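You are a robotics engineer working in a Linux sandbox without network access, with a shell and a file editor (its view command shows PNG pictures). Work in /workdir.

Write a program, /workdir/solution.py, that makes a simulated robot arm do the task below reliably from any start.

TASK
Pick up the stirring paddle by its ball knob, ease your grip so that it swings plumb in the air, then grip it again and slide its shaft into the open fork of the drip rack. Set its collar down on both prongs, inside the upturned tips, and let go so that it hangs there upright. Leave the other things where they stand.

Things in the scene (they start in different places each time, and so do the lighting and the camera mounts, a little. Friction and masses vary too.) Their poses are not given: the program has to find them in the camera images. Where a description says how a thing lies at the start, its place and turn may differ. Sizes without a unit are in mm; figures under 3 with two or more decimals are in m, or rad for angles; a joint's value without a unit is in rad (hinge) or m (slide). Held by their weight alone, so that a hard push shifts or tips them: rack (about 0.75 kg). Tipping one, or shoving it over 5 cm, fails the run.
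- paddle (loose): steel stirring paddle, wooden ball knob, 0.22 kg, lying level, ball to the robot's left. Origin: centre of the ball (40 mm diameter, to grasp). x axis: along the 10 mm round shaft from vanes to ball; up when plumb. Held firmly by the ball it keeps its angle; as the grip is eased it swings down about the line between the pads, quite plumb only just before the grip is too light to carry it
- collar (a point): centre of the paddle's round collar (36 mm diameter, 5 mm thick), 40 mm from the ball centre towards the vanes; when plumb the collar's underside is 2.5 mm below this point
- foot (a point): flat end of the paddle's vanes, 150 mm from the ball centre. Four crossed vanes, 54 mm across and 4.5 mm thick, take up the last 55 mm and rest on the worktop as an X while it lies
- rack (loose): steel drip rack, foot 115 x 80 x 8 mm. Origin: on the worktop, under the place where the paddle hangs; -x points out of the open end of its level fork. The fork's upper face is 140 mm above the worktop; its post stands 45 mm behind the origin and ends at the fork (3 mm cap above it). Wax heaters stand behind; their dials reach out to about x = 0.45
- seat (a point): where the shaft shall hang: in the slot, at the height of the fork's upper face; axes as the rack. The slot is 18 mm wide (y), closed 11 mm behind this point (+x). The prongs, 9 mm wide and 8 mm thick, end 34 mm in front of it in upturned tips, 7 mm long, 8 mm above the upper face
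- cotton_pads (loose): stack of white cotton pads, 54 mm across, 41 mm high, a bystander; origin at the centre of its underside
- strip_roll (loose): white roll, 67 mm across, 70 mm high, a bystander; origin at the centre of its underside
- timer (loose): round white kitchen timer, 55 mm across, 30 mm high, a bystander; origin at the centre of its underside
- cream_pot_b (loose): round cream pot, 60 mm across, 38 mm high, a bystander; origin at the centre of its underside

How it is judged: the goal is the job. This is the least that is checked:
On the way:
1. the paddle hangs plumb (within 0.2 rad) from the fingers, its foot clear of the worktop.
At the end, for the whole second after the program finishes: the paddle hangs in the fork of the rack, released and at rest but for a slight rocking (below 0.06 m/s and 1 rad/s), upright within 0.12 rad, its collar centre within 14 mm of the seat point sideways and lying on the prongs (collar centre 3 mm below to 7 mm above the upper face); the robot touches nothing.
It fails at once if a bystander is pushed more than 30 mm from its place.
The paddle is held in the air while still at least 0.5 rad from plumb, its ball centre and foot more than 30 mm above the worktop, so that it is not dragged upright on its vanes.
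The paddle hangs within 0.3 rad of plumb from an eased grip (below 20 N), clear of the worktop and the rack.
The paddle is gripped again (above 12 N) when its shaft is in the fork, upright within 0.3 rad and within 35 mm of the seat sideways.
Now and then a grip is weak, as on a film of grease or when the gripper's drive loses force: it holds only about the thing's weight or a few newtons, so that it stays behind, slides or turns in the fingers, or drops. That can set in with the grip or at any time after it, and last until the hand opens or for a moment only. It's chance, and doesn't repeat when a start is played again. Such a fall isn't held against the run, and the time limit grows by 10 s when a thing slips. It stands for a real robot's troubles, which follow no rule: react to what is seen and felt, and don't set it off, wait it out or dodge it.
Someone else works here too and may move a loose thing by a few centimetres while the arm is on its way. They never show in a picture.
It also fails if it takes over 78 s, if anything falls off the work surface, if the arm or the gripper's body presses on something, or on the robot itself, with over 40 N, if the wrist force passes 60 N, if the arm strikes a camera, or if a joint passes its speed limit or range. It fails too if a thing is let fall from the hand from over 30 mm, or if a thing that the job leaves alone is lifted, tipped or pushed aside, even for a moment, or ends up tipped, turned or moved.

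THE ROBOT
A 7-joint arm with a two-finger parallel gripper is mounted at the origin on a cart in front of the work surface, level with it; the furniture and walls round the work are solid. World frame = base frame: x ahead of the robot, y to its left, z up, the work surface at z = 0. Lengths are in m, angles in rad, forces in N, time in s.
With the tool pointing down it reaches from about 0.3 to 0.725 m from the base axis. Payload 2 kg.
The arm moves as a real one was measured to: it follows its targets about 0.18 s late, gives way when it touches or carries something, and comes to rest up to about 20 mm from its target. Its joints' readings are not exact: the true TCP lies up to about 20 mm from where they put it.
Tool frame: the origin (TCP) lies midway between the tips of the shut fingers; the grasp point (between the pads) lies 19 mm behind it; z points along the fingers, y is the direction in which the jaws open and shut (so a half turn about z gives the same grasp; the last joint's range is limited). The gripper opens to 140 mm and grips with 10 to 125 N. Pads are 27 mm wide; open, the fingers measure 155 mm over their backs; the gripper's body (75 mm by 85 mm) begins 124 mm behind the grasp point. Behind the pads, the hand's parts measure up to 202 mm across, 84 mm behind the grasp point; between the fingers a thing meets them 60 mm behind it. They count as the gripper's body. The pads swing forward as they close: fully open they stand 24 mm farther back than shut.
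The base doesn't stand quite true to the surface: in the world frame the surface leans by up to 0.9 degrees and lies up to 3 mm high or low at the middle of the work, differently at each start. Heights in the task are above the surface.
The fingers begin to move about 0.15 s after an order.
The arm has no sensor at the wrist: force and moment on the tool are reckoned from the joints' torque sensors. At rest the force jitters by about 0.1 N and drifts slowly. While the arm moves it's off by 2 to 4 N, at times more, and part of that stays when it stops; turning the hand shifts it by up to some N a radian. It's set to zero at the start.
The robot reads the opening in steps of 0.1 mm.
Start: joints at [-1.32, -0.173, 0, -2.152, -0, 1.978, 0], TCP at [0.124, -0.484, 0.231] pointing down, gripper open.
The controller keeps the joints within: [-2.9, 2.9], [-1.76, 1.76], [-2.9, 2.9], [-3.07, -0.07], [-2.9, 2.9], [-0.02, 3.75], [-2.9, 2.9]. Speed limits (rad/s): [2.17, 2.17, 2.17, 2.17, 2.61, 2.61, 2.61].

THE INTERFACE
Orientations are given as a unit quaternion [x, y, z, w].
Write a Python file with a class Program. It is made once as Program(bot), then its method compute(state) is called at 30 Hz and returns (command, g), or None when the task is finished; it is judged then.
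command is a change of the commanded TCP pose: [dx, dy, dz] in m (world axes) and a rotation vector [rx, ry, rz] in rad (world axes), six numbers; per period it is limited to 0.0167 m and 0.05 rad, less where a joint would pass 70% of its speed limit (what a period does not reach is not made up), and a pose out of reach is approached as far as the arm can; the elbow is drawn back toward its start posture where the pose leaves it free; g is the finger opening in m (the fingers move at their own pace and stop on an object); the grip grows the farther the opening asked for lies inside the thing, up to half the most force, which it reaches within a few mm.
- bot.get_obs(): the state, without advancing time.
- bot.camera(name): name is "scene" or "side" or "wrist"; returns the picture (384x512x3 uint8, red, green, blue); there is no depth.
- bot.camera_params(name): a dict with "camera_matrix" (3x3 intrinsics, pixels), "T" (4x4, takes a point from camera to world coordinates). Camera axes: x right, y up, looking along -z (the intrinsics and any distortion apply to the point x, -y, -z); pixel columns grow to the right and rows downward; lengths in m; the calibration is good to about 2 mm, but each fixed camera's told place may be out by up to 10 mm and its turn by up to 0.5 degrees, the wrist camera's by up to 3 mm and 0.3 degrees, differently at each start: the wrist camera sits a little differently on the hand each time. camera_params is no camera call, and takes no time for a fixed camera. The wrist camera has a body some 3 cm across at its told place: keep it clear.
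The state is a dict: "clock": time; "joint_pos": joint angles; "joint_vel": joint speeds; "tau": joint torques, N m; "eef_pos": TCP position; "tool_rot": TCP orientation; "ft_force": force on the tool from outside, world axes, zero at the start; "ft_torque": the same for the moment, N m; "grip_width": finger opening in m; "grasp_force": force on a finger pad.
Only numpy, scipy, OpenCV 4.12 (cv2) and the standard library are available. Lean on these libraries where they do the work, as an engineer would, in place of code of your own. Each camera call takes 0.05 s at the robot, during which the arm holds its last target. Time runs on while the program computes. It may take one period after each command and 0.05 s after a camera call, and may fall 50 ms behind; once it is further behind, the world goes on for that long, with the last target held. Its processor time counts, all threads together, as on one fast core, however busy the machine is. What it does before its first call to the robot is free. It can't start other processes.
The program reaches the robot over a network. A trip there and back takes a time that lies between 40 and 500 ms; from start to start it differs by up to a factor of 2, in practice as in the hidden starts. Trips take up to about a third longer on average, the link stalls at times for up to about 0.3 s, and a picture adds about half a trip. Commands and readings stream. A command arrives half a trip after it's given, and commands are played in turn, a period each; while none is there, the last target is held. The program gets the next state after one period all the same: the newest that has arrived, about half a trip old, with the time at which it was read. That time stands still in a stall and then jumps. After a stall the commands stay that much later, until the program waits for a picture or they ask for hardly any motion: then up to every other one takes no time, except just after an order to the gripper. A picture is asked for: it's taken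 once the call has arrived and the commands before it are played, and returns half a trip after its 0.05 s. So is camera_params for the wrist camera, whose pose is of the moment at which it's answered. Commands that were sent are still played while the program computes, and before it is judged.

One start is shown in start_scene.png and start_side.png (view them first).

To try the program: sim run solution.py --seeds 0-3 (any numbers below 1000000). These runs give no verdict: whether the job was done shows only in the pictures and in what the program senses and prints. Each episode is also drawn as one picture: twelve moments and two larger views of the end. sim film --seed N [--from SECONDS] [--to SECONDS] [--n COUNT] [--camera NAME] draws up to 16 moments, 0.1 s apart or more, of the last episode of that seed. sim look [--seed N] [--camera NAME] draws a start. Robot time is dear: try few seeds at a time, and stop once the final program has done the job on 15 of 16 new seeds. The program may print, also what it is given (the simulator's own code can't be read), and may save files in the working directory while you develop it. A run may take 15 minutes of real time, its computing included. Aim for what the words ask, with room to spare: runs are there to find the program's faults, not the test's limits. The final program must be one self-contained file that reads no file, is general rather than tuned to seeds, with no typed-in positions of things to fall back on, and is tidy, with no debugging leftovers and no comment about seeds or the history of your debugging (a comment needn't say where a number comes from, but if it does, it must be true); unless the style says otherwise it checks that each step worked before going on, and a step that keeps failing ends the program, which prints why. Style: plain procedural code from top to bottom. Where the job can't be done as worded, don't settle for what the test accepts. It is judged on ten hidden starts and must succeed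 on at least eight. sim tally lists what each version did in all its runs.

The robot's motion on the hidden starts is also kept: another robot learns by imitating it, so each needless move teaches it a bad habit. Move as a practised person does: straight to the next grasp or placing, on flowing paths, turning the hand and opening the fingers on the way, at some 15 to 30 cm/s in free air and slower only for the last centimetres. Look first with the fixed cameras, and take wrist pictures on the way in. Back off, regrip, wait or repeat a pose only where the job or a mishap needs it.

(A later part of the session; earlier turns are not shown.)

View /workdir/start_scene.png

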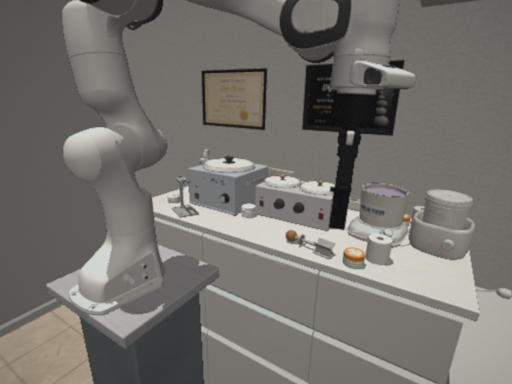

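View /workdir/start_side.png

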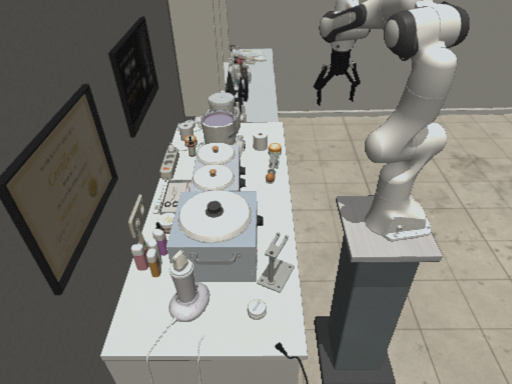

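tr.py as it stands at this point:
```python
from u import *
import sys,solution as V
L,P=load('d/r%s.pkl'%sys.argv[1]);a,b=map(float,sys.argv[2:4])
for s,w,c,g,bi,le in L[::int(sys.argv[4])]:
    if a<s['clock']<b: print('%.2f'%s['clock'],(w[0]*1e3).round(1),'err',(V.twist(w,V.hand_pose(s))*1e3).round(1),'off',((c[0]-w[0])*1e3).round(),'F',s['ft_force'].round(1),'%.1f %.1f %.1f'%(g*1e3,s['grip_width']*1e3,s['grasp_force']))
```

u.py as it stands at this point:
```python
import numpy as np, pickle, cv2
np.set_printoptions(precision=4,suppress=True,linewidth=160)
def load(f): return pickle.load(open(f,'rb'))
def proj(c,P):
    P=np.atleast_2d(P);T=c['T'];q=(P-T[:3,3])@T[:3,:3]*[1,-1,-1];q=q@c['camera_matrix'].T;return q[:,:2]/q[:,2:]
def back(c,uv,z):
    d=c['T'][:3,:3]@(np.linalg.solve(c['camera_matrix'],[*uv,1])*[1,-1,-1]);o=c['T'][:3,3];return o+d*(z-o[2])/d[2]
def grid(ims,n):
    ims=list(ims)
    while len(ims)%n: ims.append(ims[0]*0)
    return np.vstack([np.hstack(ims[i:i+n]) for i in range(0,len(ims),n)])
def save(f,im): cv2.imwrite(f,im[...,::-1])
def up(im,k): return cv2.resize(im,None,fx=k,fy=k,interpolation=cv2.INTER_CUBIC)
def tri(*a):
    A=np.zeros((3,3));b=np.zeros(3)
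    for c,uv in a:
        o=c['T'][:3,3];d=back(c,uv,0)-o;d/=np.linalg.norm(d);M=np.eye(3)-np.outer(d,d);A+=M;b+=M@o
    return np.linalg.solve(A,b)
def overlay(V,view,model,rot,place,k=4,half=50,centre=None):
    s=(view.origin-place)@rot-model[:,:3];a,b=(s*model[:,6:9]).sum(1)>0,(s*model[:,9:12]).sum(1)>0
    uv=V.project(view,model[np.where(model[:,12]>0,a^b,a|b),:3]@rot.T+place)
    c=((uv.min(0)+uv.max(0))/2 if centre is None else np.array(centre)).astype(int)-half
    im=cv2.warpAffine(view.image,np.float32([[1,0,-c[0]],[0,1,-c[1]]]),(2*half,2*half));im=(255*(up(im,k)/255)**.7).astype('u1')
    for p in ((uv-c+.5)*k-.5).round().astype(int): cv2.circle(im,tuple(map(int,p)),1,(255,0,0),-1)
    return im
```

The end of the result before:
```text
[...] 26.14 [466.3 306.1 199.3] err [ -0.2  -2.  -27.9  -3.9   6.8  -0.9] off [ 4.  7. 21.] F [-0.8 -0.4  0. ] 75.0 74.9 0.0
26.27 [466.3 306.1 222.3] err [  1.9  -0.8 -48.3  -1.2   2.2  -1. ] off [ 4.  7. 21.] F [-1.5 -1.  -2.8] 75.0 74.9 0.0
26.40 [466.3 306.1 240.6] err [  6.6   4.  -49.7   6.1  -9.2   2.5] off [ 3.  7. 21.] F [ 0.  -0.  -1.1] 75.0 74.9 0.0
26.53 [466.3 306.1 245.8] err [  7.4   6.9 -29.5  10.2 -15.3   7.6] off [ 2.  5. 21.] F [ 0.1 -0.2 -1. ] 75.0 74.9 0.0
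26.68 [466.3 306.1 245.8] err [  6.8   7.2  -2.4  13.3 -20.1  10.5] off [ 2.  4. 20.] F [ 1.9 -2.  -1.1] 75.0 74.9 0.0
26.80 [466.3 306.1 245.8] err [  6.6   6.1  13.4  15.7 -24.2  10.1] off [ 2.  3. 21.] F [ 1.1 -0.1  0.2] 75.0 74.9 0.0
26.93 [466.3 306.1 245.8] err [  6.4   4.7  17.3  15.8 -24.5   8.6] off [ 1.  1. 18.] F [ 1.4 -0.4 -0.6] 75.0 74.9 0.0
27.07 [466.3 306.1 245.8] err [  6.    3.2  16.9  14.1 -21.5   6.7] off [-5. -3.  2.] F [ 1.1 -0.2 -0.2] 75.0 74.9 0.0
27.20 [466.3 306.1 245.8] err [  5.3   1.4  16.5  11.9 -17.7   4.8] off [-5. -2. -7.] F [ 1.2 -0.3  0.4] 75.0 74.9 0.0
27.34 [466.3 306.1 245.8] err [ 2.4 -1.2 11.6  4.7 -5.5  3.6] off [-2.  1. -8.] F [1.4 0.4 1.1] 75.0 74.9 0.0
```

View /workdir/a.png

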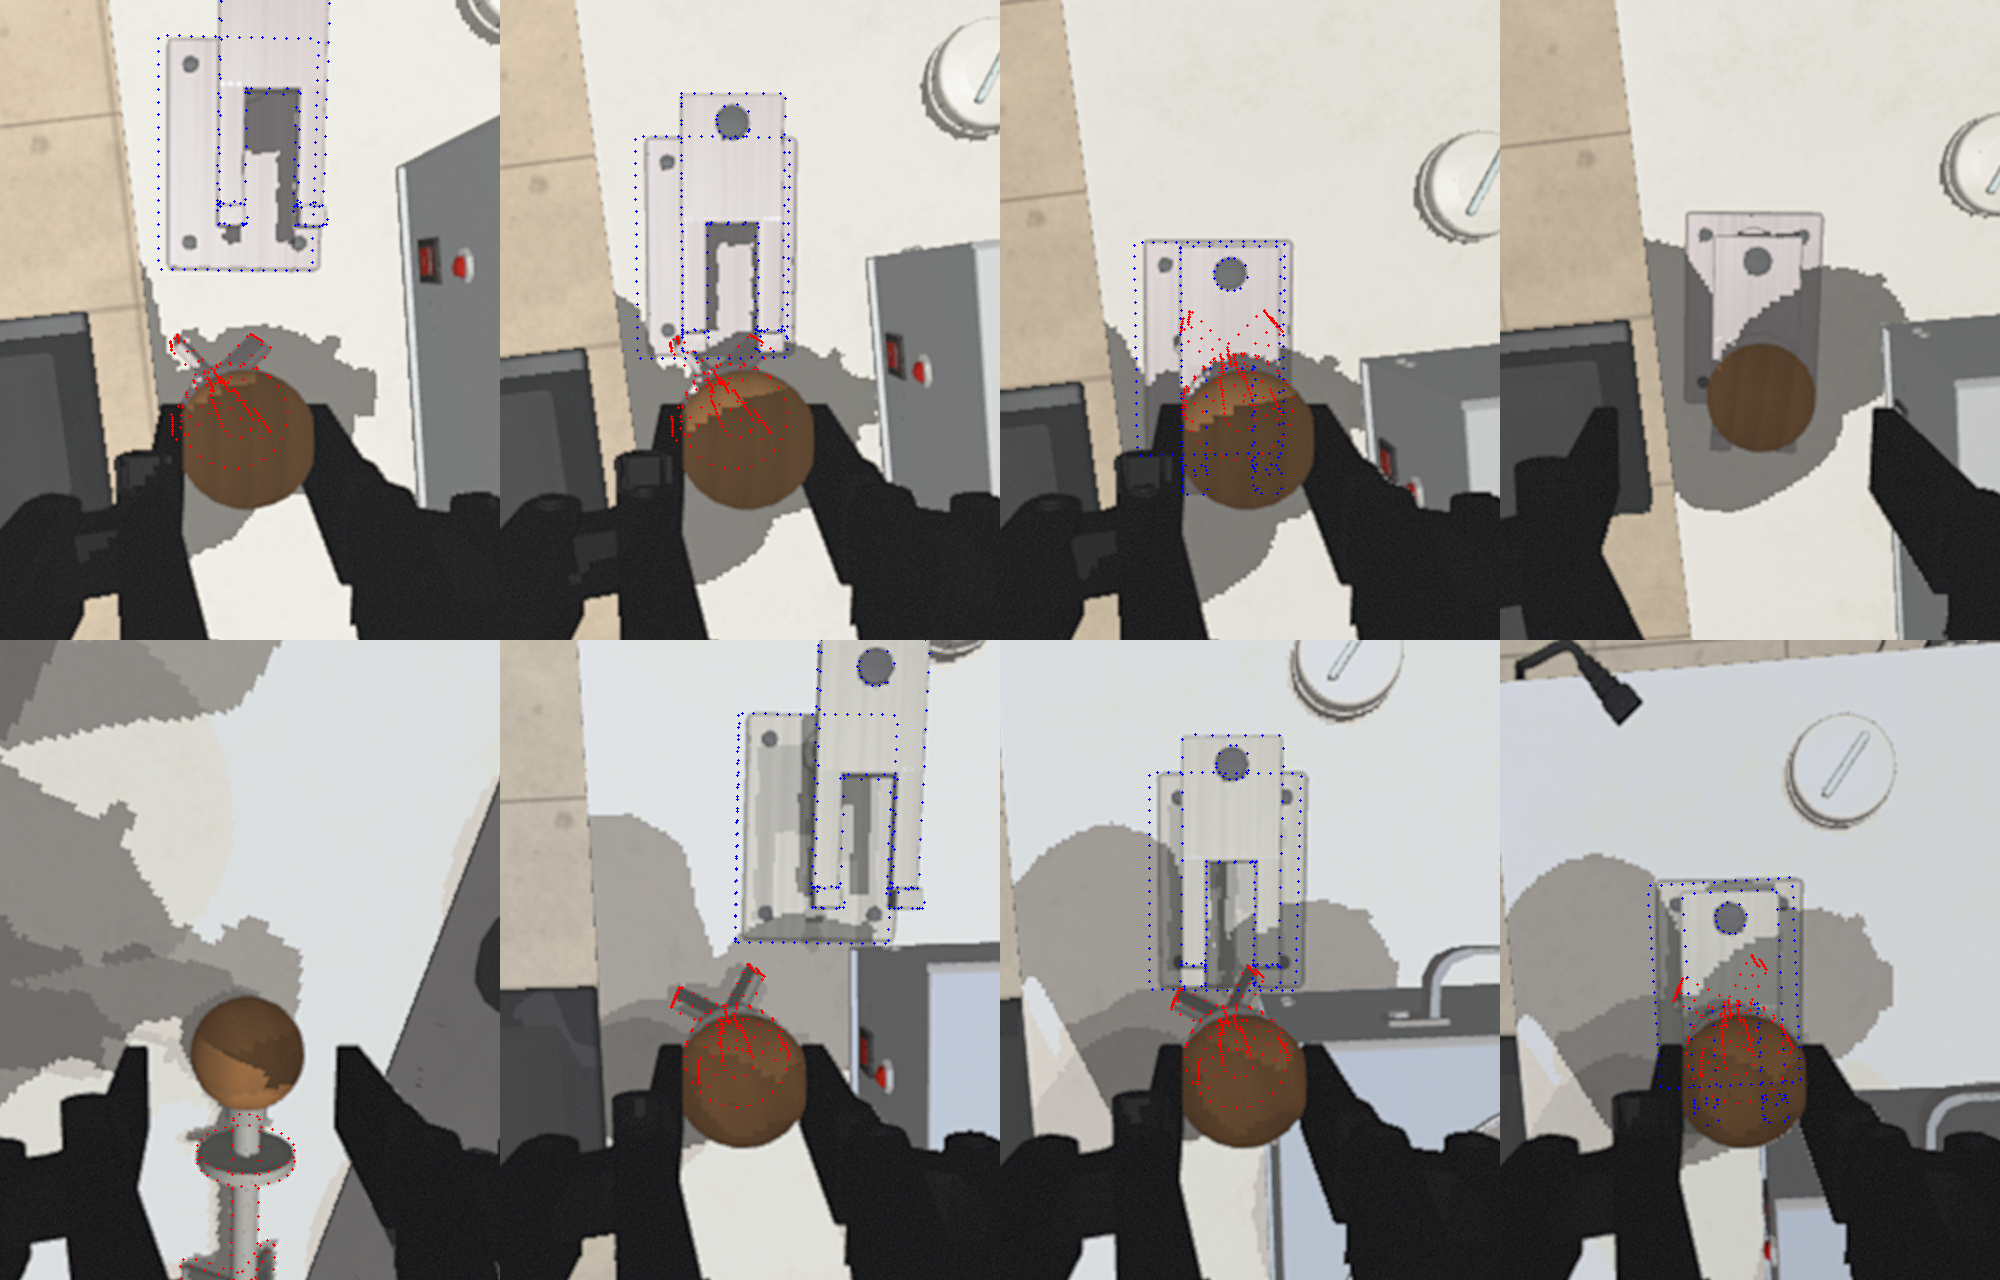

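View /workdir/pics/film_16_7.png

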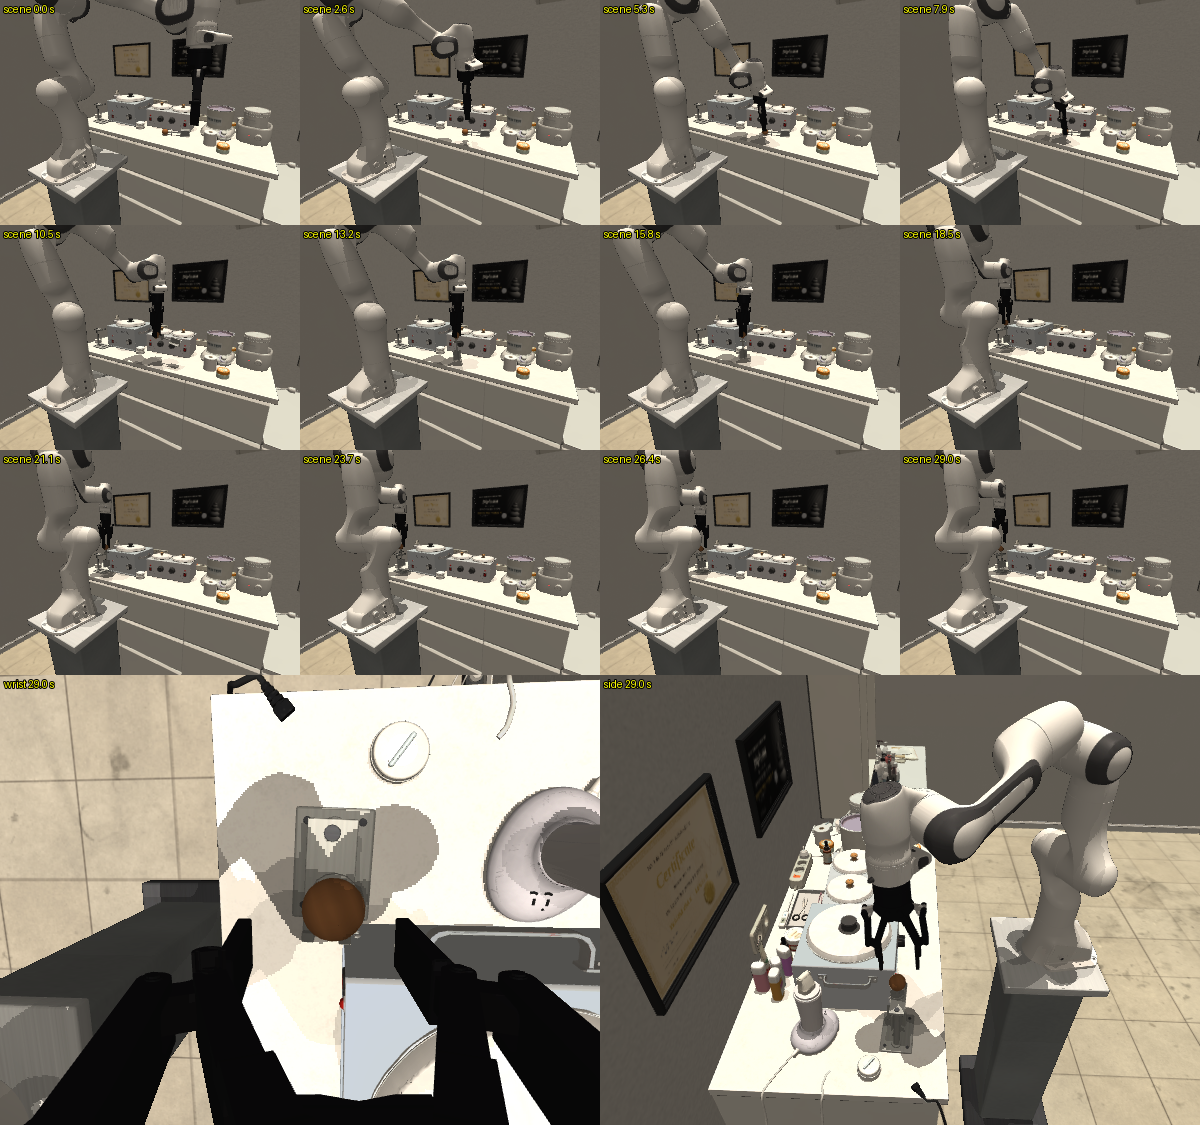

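```bash
cd /workdir; python3 tr.py 7 10 14.5 3 | awk '{print $1,$(NF-2),$(NF-1),$NF}' | paste - - - -; which gcc cc; cat > model.py <<'E'
from u import *
from scipy.spatial.transform import Rotation as R
DH=[(0,.333,0),(0,0,-1),(0,.316,1),(.0825,0,1),(-.0825,.384,-1),(0,0,1),(.088,0,1)]
Q0=np.array([-1.32,-.173,0,-2.152,0,1.978,0])
def fk0(q):
    T=np.eye(4);o=[];z=[]
    for (a,d,s),t in zip(DH,q):
        ca,sa=1-abs(s),s;c,n=np.cos(t),np.sin(t)
        T=T@np.array([[c,-n,0,a],[n*ca,c*ca,-sa,-d*sa],[n*sa,c*sa,ca,d*ca],[0,0,0,1]]);o.append(T[:3,3]);z.append(T[:3,2])
    return T,np.array(o),np.array(z)
ob=load('/workdir/d/start0.pkl')['obs'];T=np.eye(4);T[:3,:3]=R.from_quat(ob['tool_rot']).as_matrix();T[:3,3]=ob['eef_pos'];TOOL=np.linalg.inv(fk0(ob['joint_pos'])[0])@T
def fk(q):
    T,o,z=fk0(q);T=T@TOOL;return T[:3,3],T[:3,:3],np.r_[np.cross(z,T[:3,3]-o).T,z.T]
def ik(q,p,r,k):
    for i in range(2):
        a,b,J=fk(q);Jp=np.linalg.pinv(J);q=q+Jp@np.r_[p-a,R.from_matrix(r@b.T).as_rotvec()]+(i==0)*k*(np.eye(7)-Jp@J)@(Q0-q)
    return q
def data(f):
    L,_=load(f)
    t=np.array([l[0]['clock'] for l in L]);q=np.array([l[0]['joint_pos'] for l in L]);w=np.array([l[0]['grasp_force']>.5 and l[0]['eef_pos'][2]>.03 for l in L])
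    S=[(l[1],R.from_quat(l[2]).as_matrix()) if len(l)==4 else l[2] for l in L]
    return t,q,w,S
if __name__=='__main__':
    W=1900;im=np.full((7*200,W,3),255,'u1')
    for c,f in enumerate(('d/p3.pkl','d/r3.pkl','d/r7.pkl')):
        t,q,w,S=data(f)
        for k in (.008,.01,.0125,.015,.02):
            qc=[q[0]]
            for p,r in S: qc.append(ik(qc[-1],p,r,k))
            qc=np.array(qc[1:]);print(k,np.std(np.interp(t-.33,t,qc[:,2])-q[:,2]).round(4),end='; ')
            if k==.01: QC=qc
        print()
        u=np.arange(0,t[-1]-4,1/30)
        for j in range(7):
            qq=np.interp(u,t,q[:,j]);v=np.gradient(qq,u);e=np.interp(u-.3,t,QC[:,j])-qq
            x0,y0=c*630+315,j*200+100;im[y0,c*630:c*630+620]=200;im[y0-50,c*630:c*630+620]=230;im[y0+50,c*630:c*630+620]=230;im[j*200]=0;im[:,x0]=200
            for a,b,l in zip(v,e,np.interp(u,t,w)):
                if abs(a)<.2 and abs(b)<.04: cv2.circle(im,(int(x0+a*1500),int(y0-b*2500)),1,(255,0,0) if l else (0,0,255),-1)
    save('a.png',im)
E
python3 model.py
```

View /workdir/a.png

```text
10.02 30.0 35.3 61.7	10.12 30.0 35.3 61.7	10.22 36.0 35.3 61.7	10.32 37.0 35.3 61.7
10.41 37.0 35.3 61.7	10.52 37.0 36.3 46.7	10.62 37.0 37.3 31.7	10.71 37.1 37.3 30.3
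10.82 37.3 37.3 30.1	10.93 37.4 37.3 30.0	11.02 37.6 37.3 29.4	11.12 37.8 37.5 27.1
11.22 38.0 37.7 24.6	11.32 38.2 37.8 22.4	11.37 38.3 37.8 21.5	11.37 38.5 37.8 21.5
11.37 38.7 37.8 21.5	11.72 38.9 38.2 16.3	11.82 38.9 38.2 16.3	11.92 38.9 38.4 14.4
12.01 38.9 38.5 12.6	12.12 38.9 38.6 10.4	12.22 39.1 38.9 8.6	12.32 39.2 38.9 7.9
12.43 39.2 38.9 7.8	12.52 39.2 38.9 7.8	12.62 39.2 38.9 7.8	12.72 39.3 39.1 6.4
12.82 39.4 39.3 4.5	12.91 39.4 39.3 4.5	13.03 39.4 39.3 4.5	13.12 39.4 39.3 4.5
13.22 39.4 39.3 4.5	13.86 38.8 39.5 2.9	13.97 37.9 39.5 2.9	14.07 37.0 39.5 2.9
14.15 36.0 39.1 6.1	14.26 30.0 38.4 13.9	14.37 30.0 37.8 22.4	14.46 30.0 37.3 31.0
0.008 0.226; 0.01 0.2291; 0.0125 0.2318; 0.015 0.2338; 0.02 0.2366; 
0.008 0.2972; 0.01 0.2999; 0.0125 0.3025; 0.015 0.3046; 0.02 0.3076; 
0.008 0.4647; 0.01 0.4623; 0.0125 0.4602; 0.015 0.4587; 0.02 0.4569; 
which: no gcc in (/usr/local/sbin:/usr/local/bin:/usr/sbin:/usr/bin:/sbin:/bin)
which: no cc in (/usr/local/sbin:/usr/local/bin:/usr/sbin:/usr/bin:/sbin:/bin)
```

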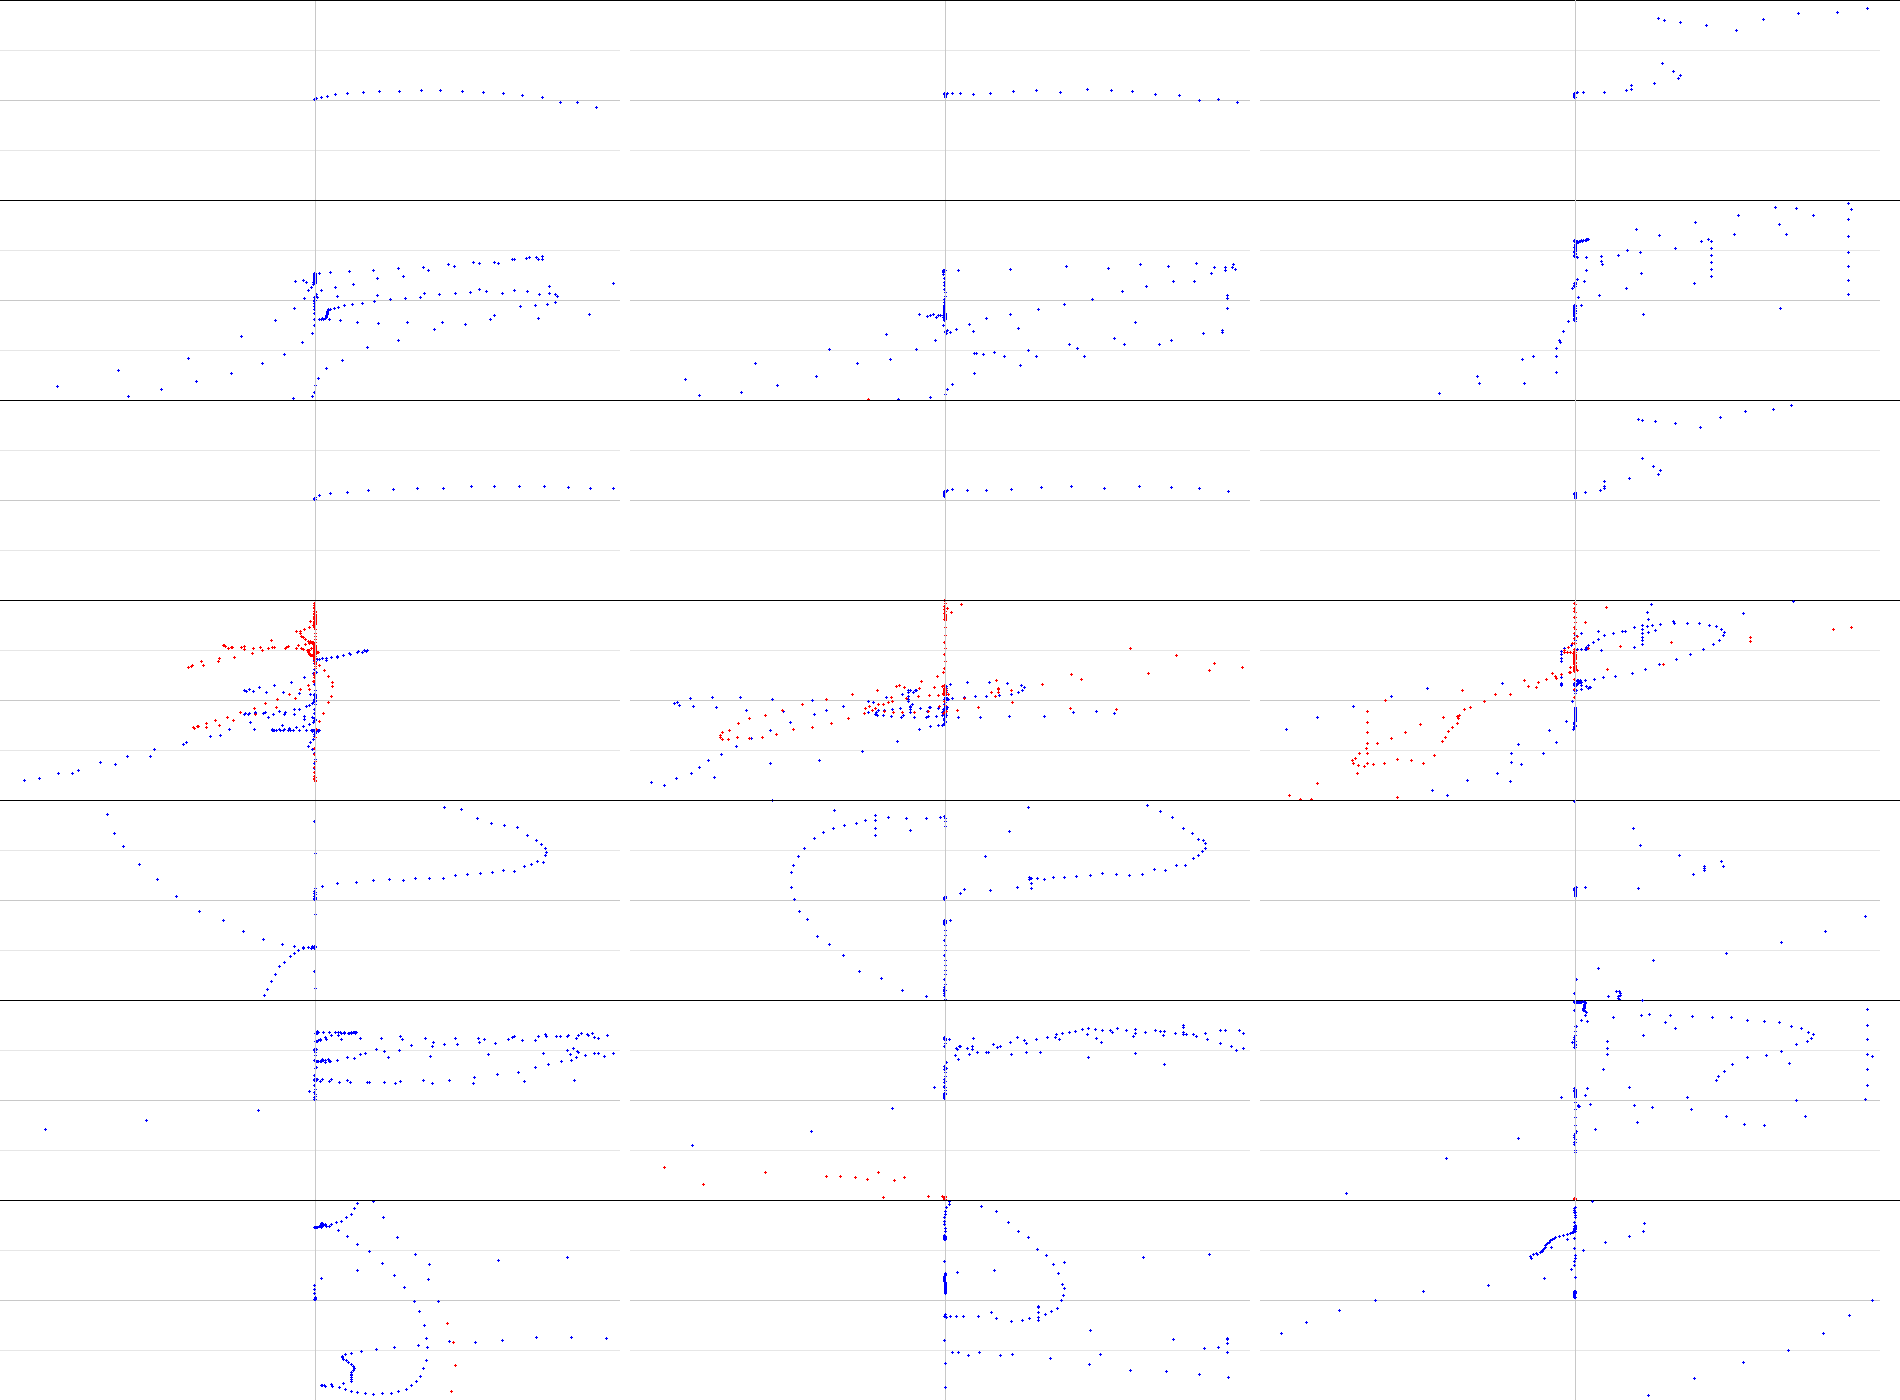

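```bash
cd /workdir; sed -i 's/@(Q0-q)/@((Q0-q)*np.eye(7)[2])/; s/(.008,.01,.0125,.015,.02)/(.02,.03,.0333,.04,.05,.0667)/; s/k==.01:/k==.05:/' model.py; python3 model.py
```

View /workdir/a.png

```text
0.02 0.0165; 0.03 0.0153; 0.0333 0.0196; 0.04 0.0281; 0.05 0.0387; 0.0667 0.0511; 
0.02 0.029; 0.03 0.0198; 0.0333 0.0226; 0.04 0.0305; 0.05 0.0421; 0.0667 0.0569; 
0.02 0.0243; 0.03 0.0226; 0.0333 0.0248; 0.04 0.0299; 0.05 0.0371; 0.0667 0.0468;
```

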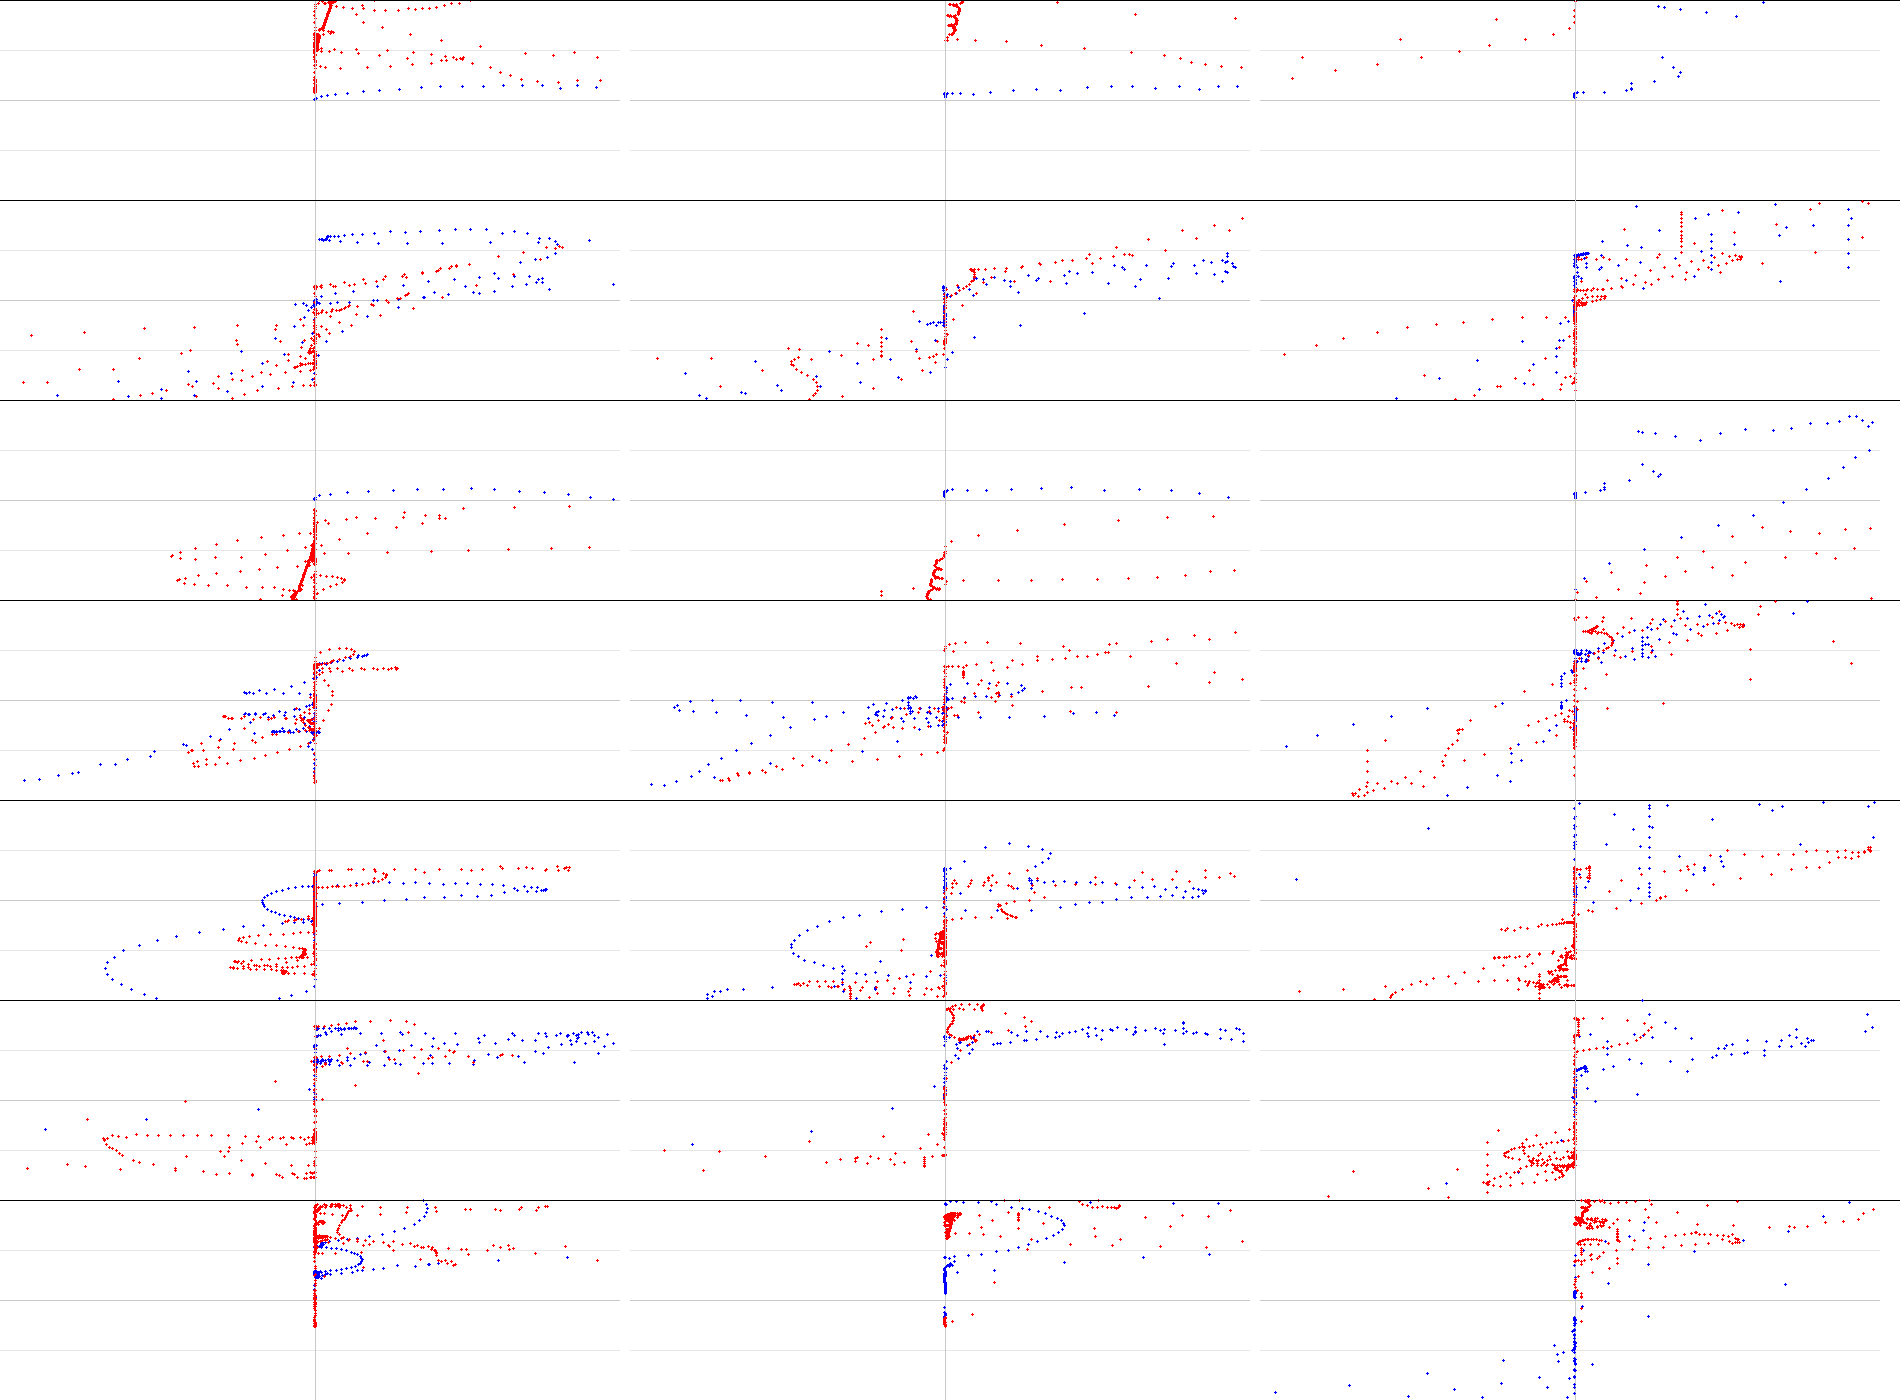

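```bash
cd /workdir; cat > fit.py <<'E'
from model import *
from scipy.optimize import least_squares
H=1/120
def unpack(P):
    E=np.exp(P);return dict(K=E[:,0:7],D=E[:,7:14],M=E[:,14:21],f=E[:,21:28],Kx=np.repeat(E[:,28:30],3,1),Dx=np.repeat(E[:,30:32],3,1),load=E[:,32],lp=E[:,33])
P0=np.log([40,30,50,25,35,25,10, 4,6,5,5,3,2,1, .8,1.2,.8,.8,.15,.15,.1, .5,.7,.5,.7,.5,.5,.3, 400,15,37,2, 2.16,.05, .1,.1,.1])
def step(m,q,v,qc,J,w):
    e=qc-q;t=m['K']*e+((e@J.T)*m['Kx']-(v@J.T)*m['Dx'])@J-w*m['load'][:,None]*J[2]
    p=m['M']*v+H*t;v=np.sign(p)*np.maximum(abs(p)-H*m['f'],0)/(m['M']+H*m['D']);return q+H*v,v
if __name__=='__main__':
    DS=[]
    for f,end in (('d/p3.pkl',37),('d/r3.pkl',21),('d/r7.pkl',24.5)):
        t,q,w,S=data(f);qc=[q[0]]
        for p,r in S: qc.append(ik(qc[-1],p,r,.027))
        T=[t[0]]
        for c in t[1:]: T.append(max(T[-1]+1/30-.0005,c-.008))
        u=np.arange(0,end,H);qc=np.array(qc[1:]);T=np.array(T)
        Js=[fk(qc[max(0,np.searchsorted(T,x-.3)-1)]) for x in u];QL=qc[np.maximum(0,np.searchsorted(T,u-.3)-1)]
        k=np.unique(np.round(t[(t<end-.1)&(t>2.5)]/H).astype(int));Y=[]
        for i in k:
            p,r,_=fk(q[np.argmin(abs(t-i*H))]);Y.append(np.r_[p-Js[i][0],R.from_matrix(r@Js[i][1].T).as_rotvec()])
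        sp=np.array([np.linalg.norm(Js[min(i+24,len(u)-1)][0]-Js[i-24][0])/.4 for i in k])
        DS.append((T,qc,u,np.array([j[2] for j in Js]),QL,k,np.array(Y),np.interp(u,t,w),1/(1+(sp/.05)**2)))
    def res(P):
        m=unpack(P);out=[]
        for n,(T,qc,u,J,QL,k,Y,w,wt) in enumerate(DS):
            d=np.exp(P[:,34+n]);QC=np.stack([np.interp(u[:,None]-d,T,qc[:,j]) for j in range(7)],2)
            q=QC[0].copy();f=q.copy();v=q*0;Q=[]
            for i in range(len(u)):
                f+=(QC[i]-f)*(H/(H+m['lp']))[:,None];q,v=step(m,q,v,f,J[i],w[i]);Q.append(q)
            y=np.einsum('tij,tbj->bti',J[k],np.array(Q)[k]-QL[k][:,None]);out.append(((y-Y)*[1e3,1e3,1e3,300,300,200]*wt[:,None]).reshape(len(P),-1))
        return np.nan_to_num(np.hstack(out+[(P-P0)*5]),nan=1e3).clip(-1e3,1e3)
    def jac(p):
        r=res(np.vstack([p,p+.01*np.eye(len(p))]));return (r[1:]-r[0]).T/.01
    s=least_squares(lambda p:res(p[None])[0],P0,jac,loss='soft_l1',max_nfev=30);print(np.exp(s.x),s.fun.std(),res(P0[None]).std());np.save('d/P.npy',s.x)
E
time python3 fit.py
```

```text
[ 17.7353  51.3944  53.0989  59.3689 210.3523  42.7932   1.5725   3.9431  11.2764  10.5389   8.7087  27.0472   1.7572   0.1055   0.3669   1.4038   1.6071
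   0.9414   0.1557   0.1281   0.0177   0.4421   0.6893   1.2328   1.5207   2.7611   1.4752   0.0709 190.4947   2.2799   2.2145   0.4266   2.7392   0.0098
   0.1789   0.2217   0.2864] 0.9535820485264207 2.171524003747281

real	0m13.777s
user	0m24.038s
sys	0m0.149s
```

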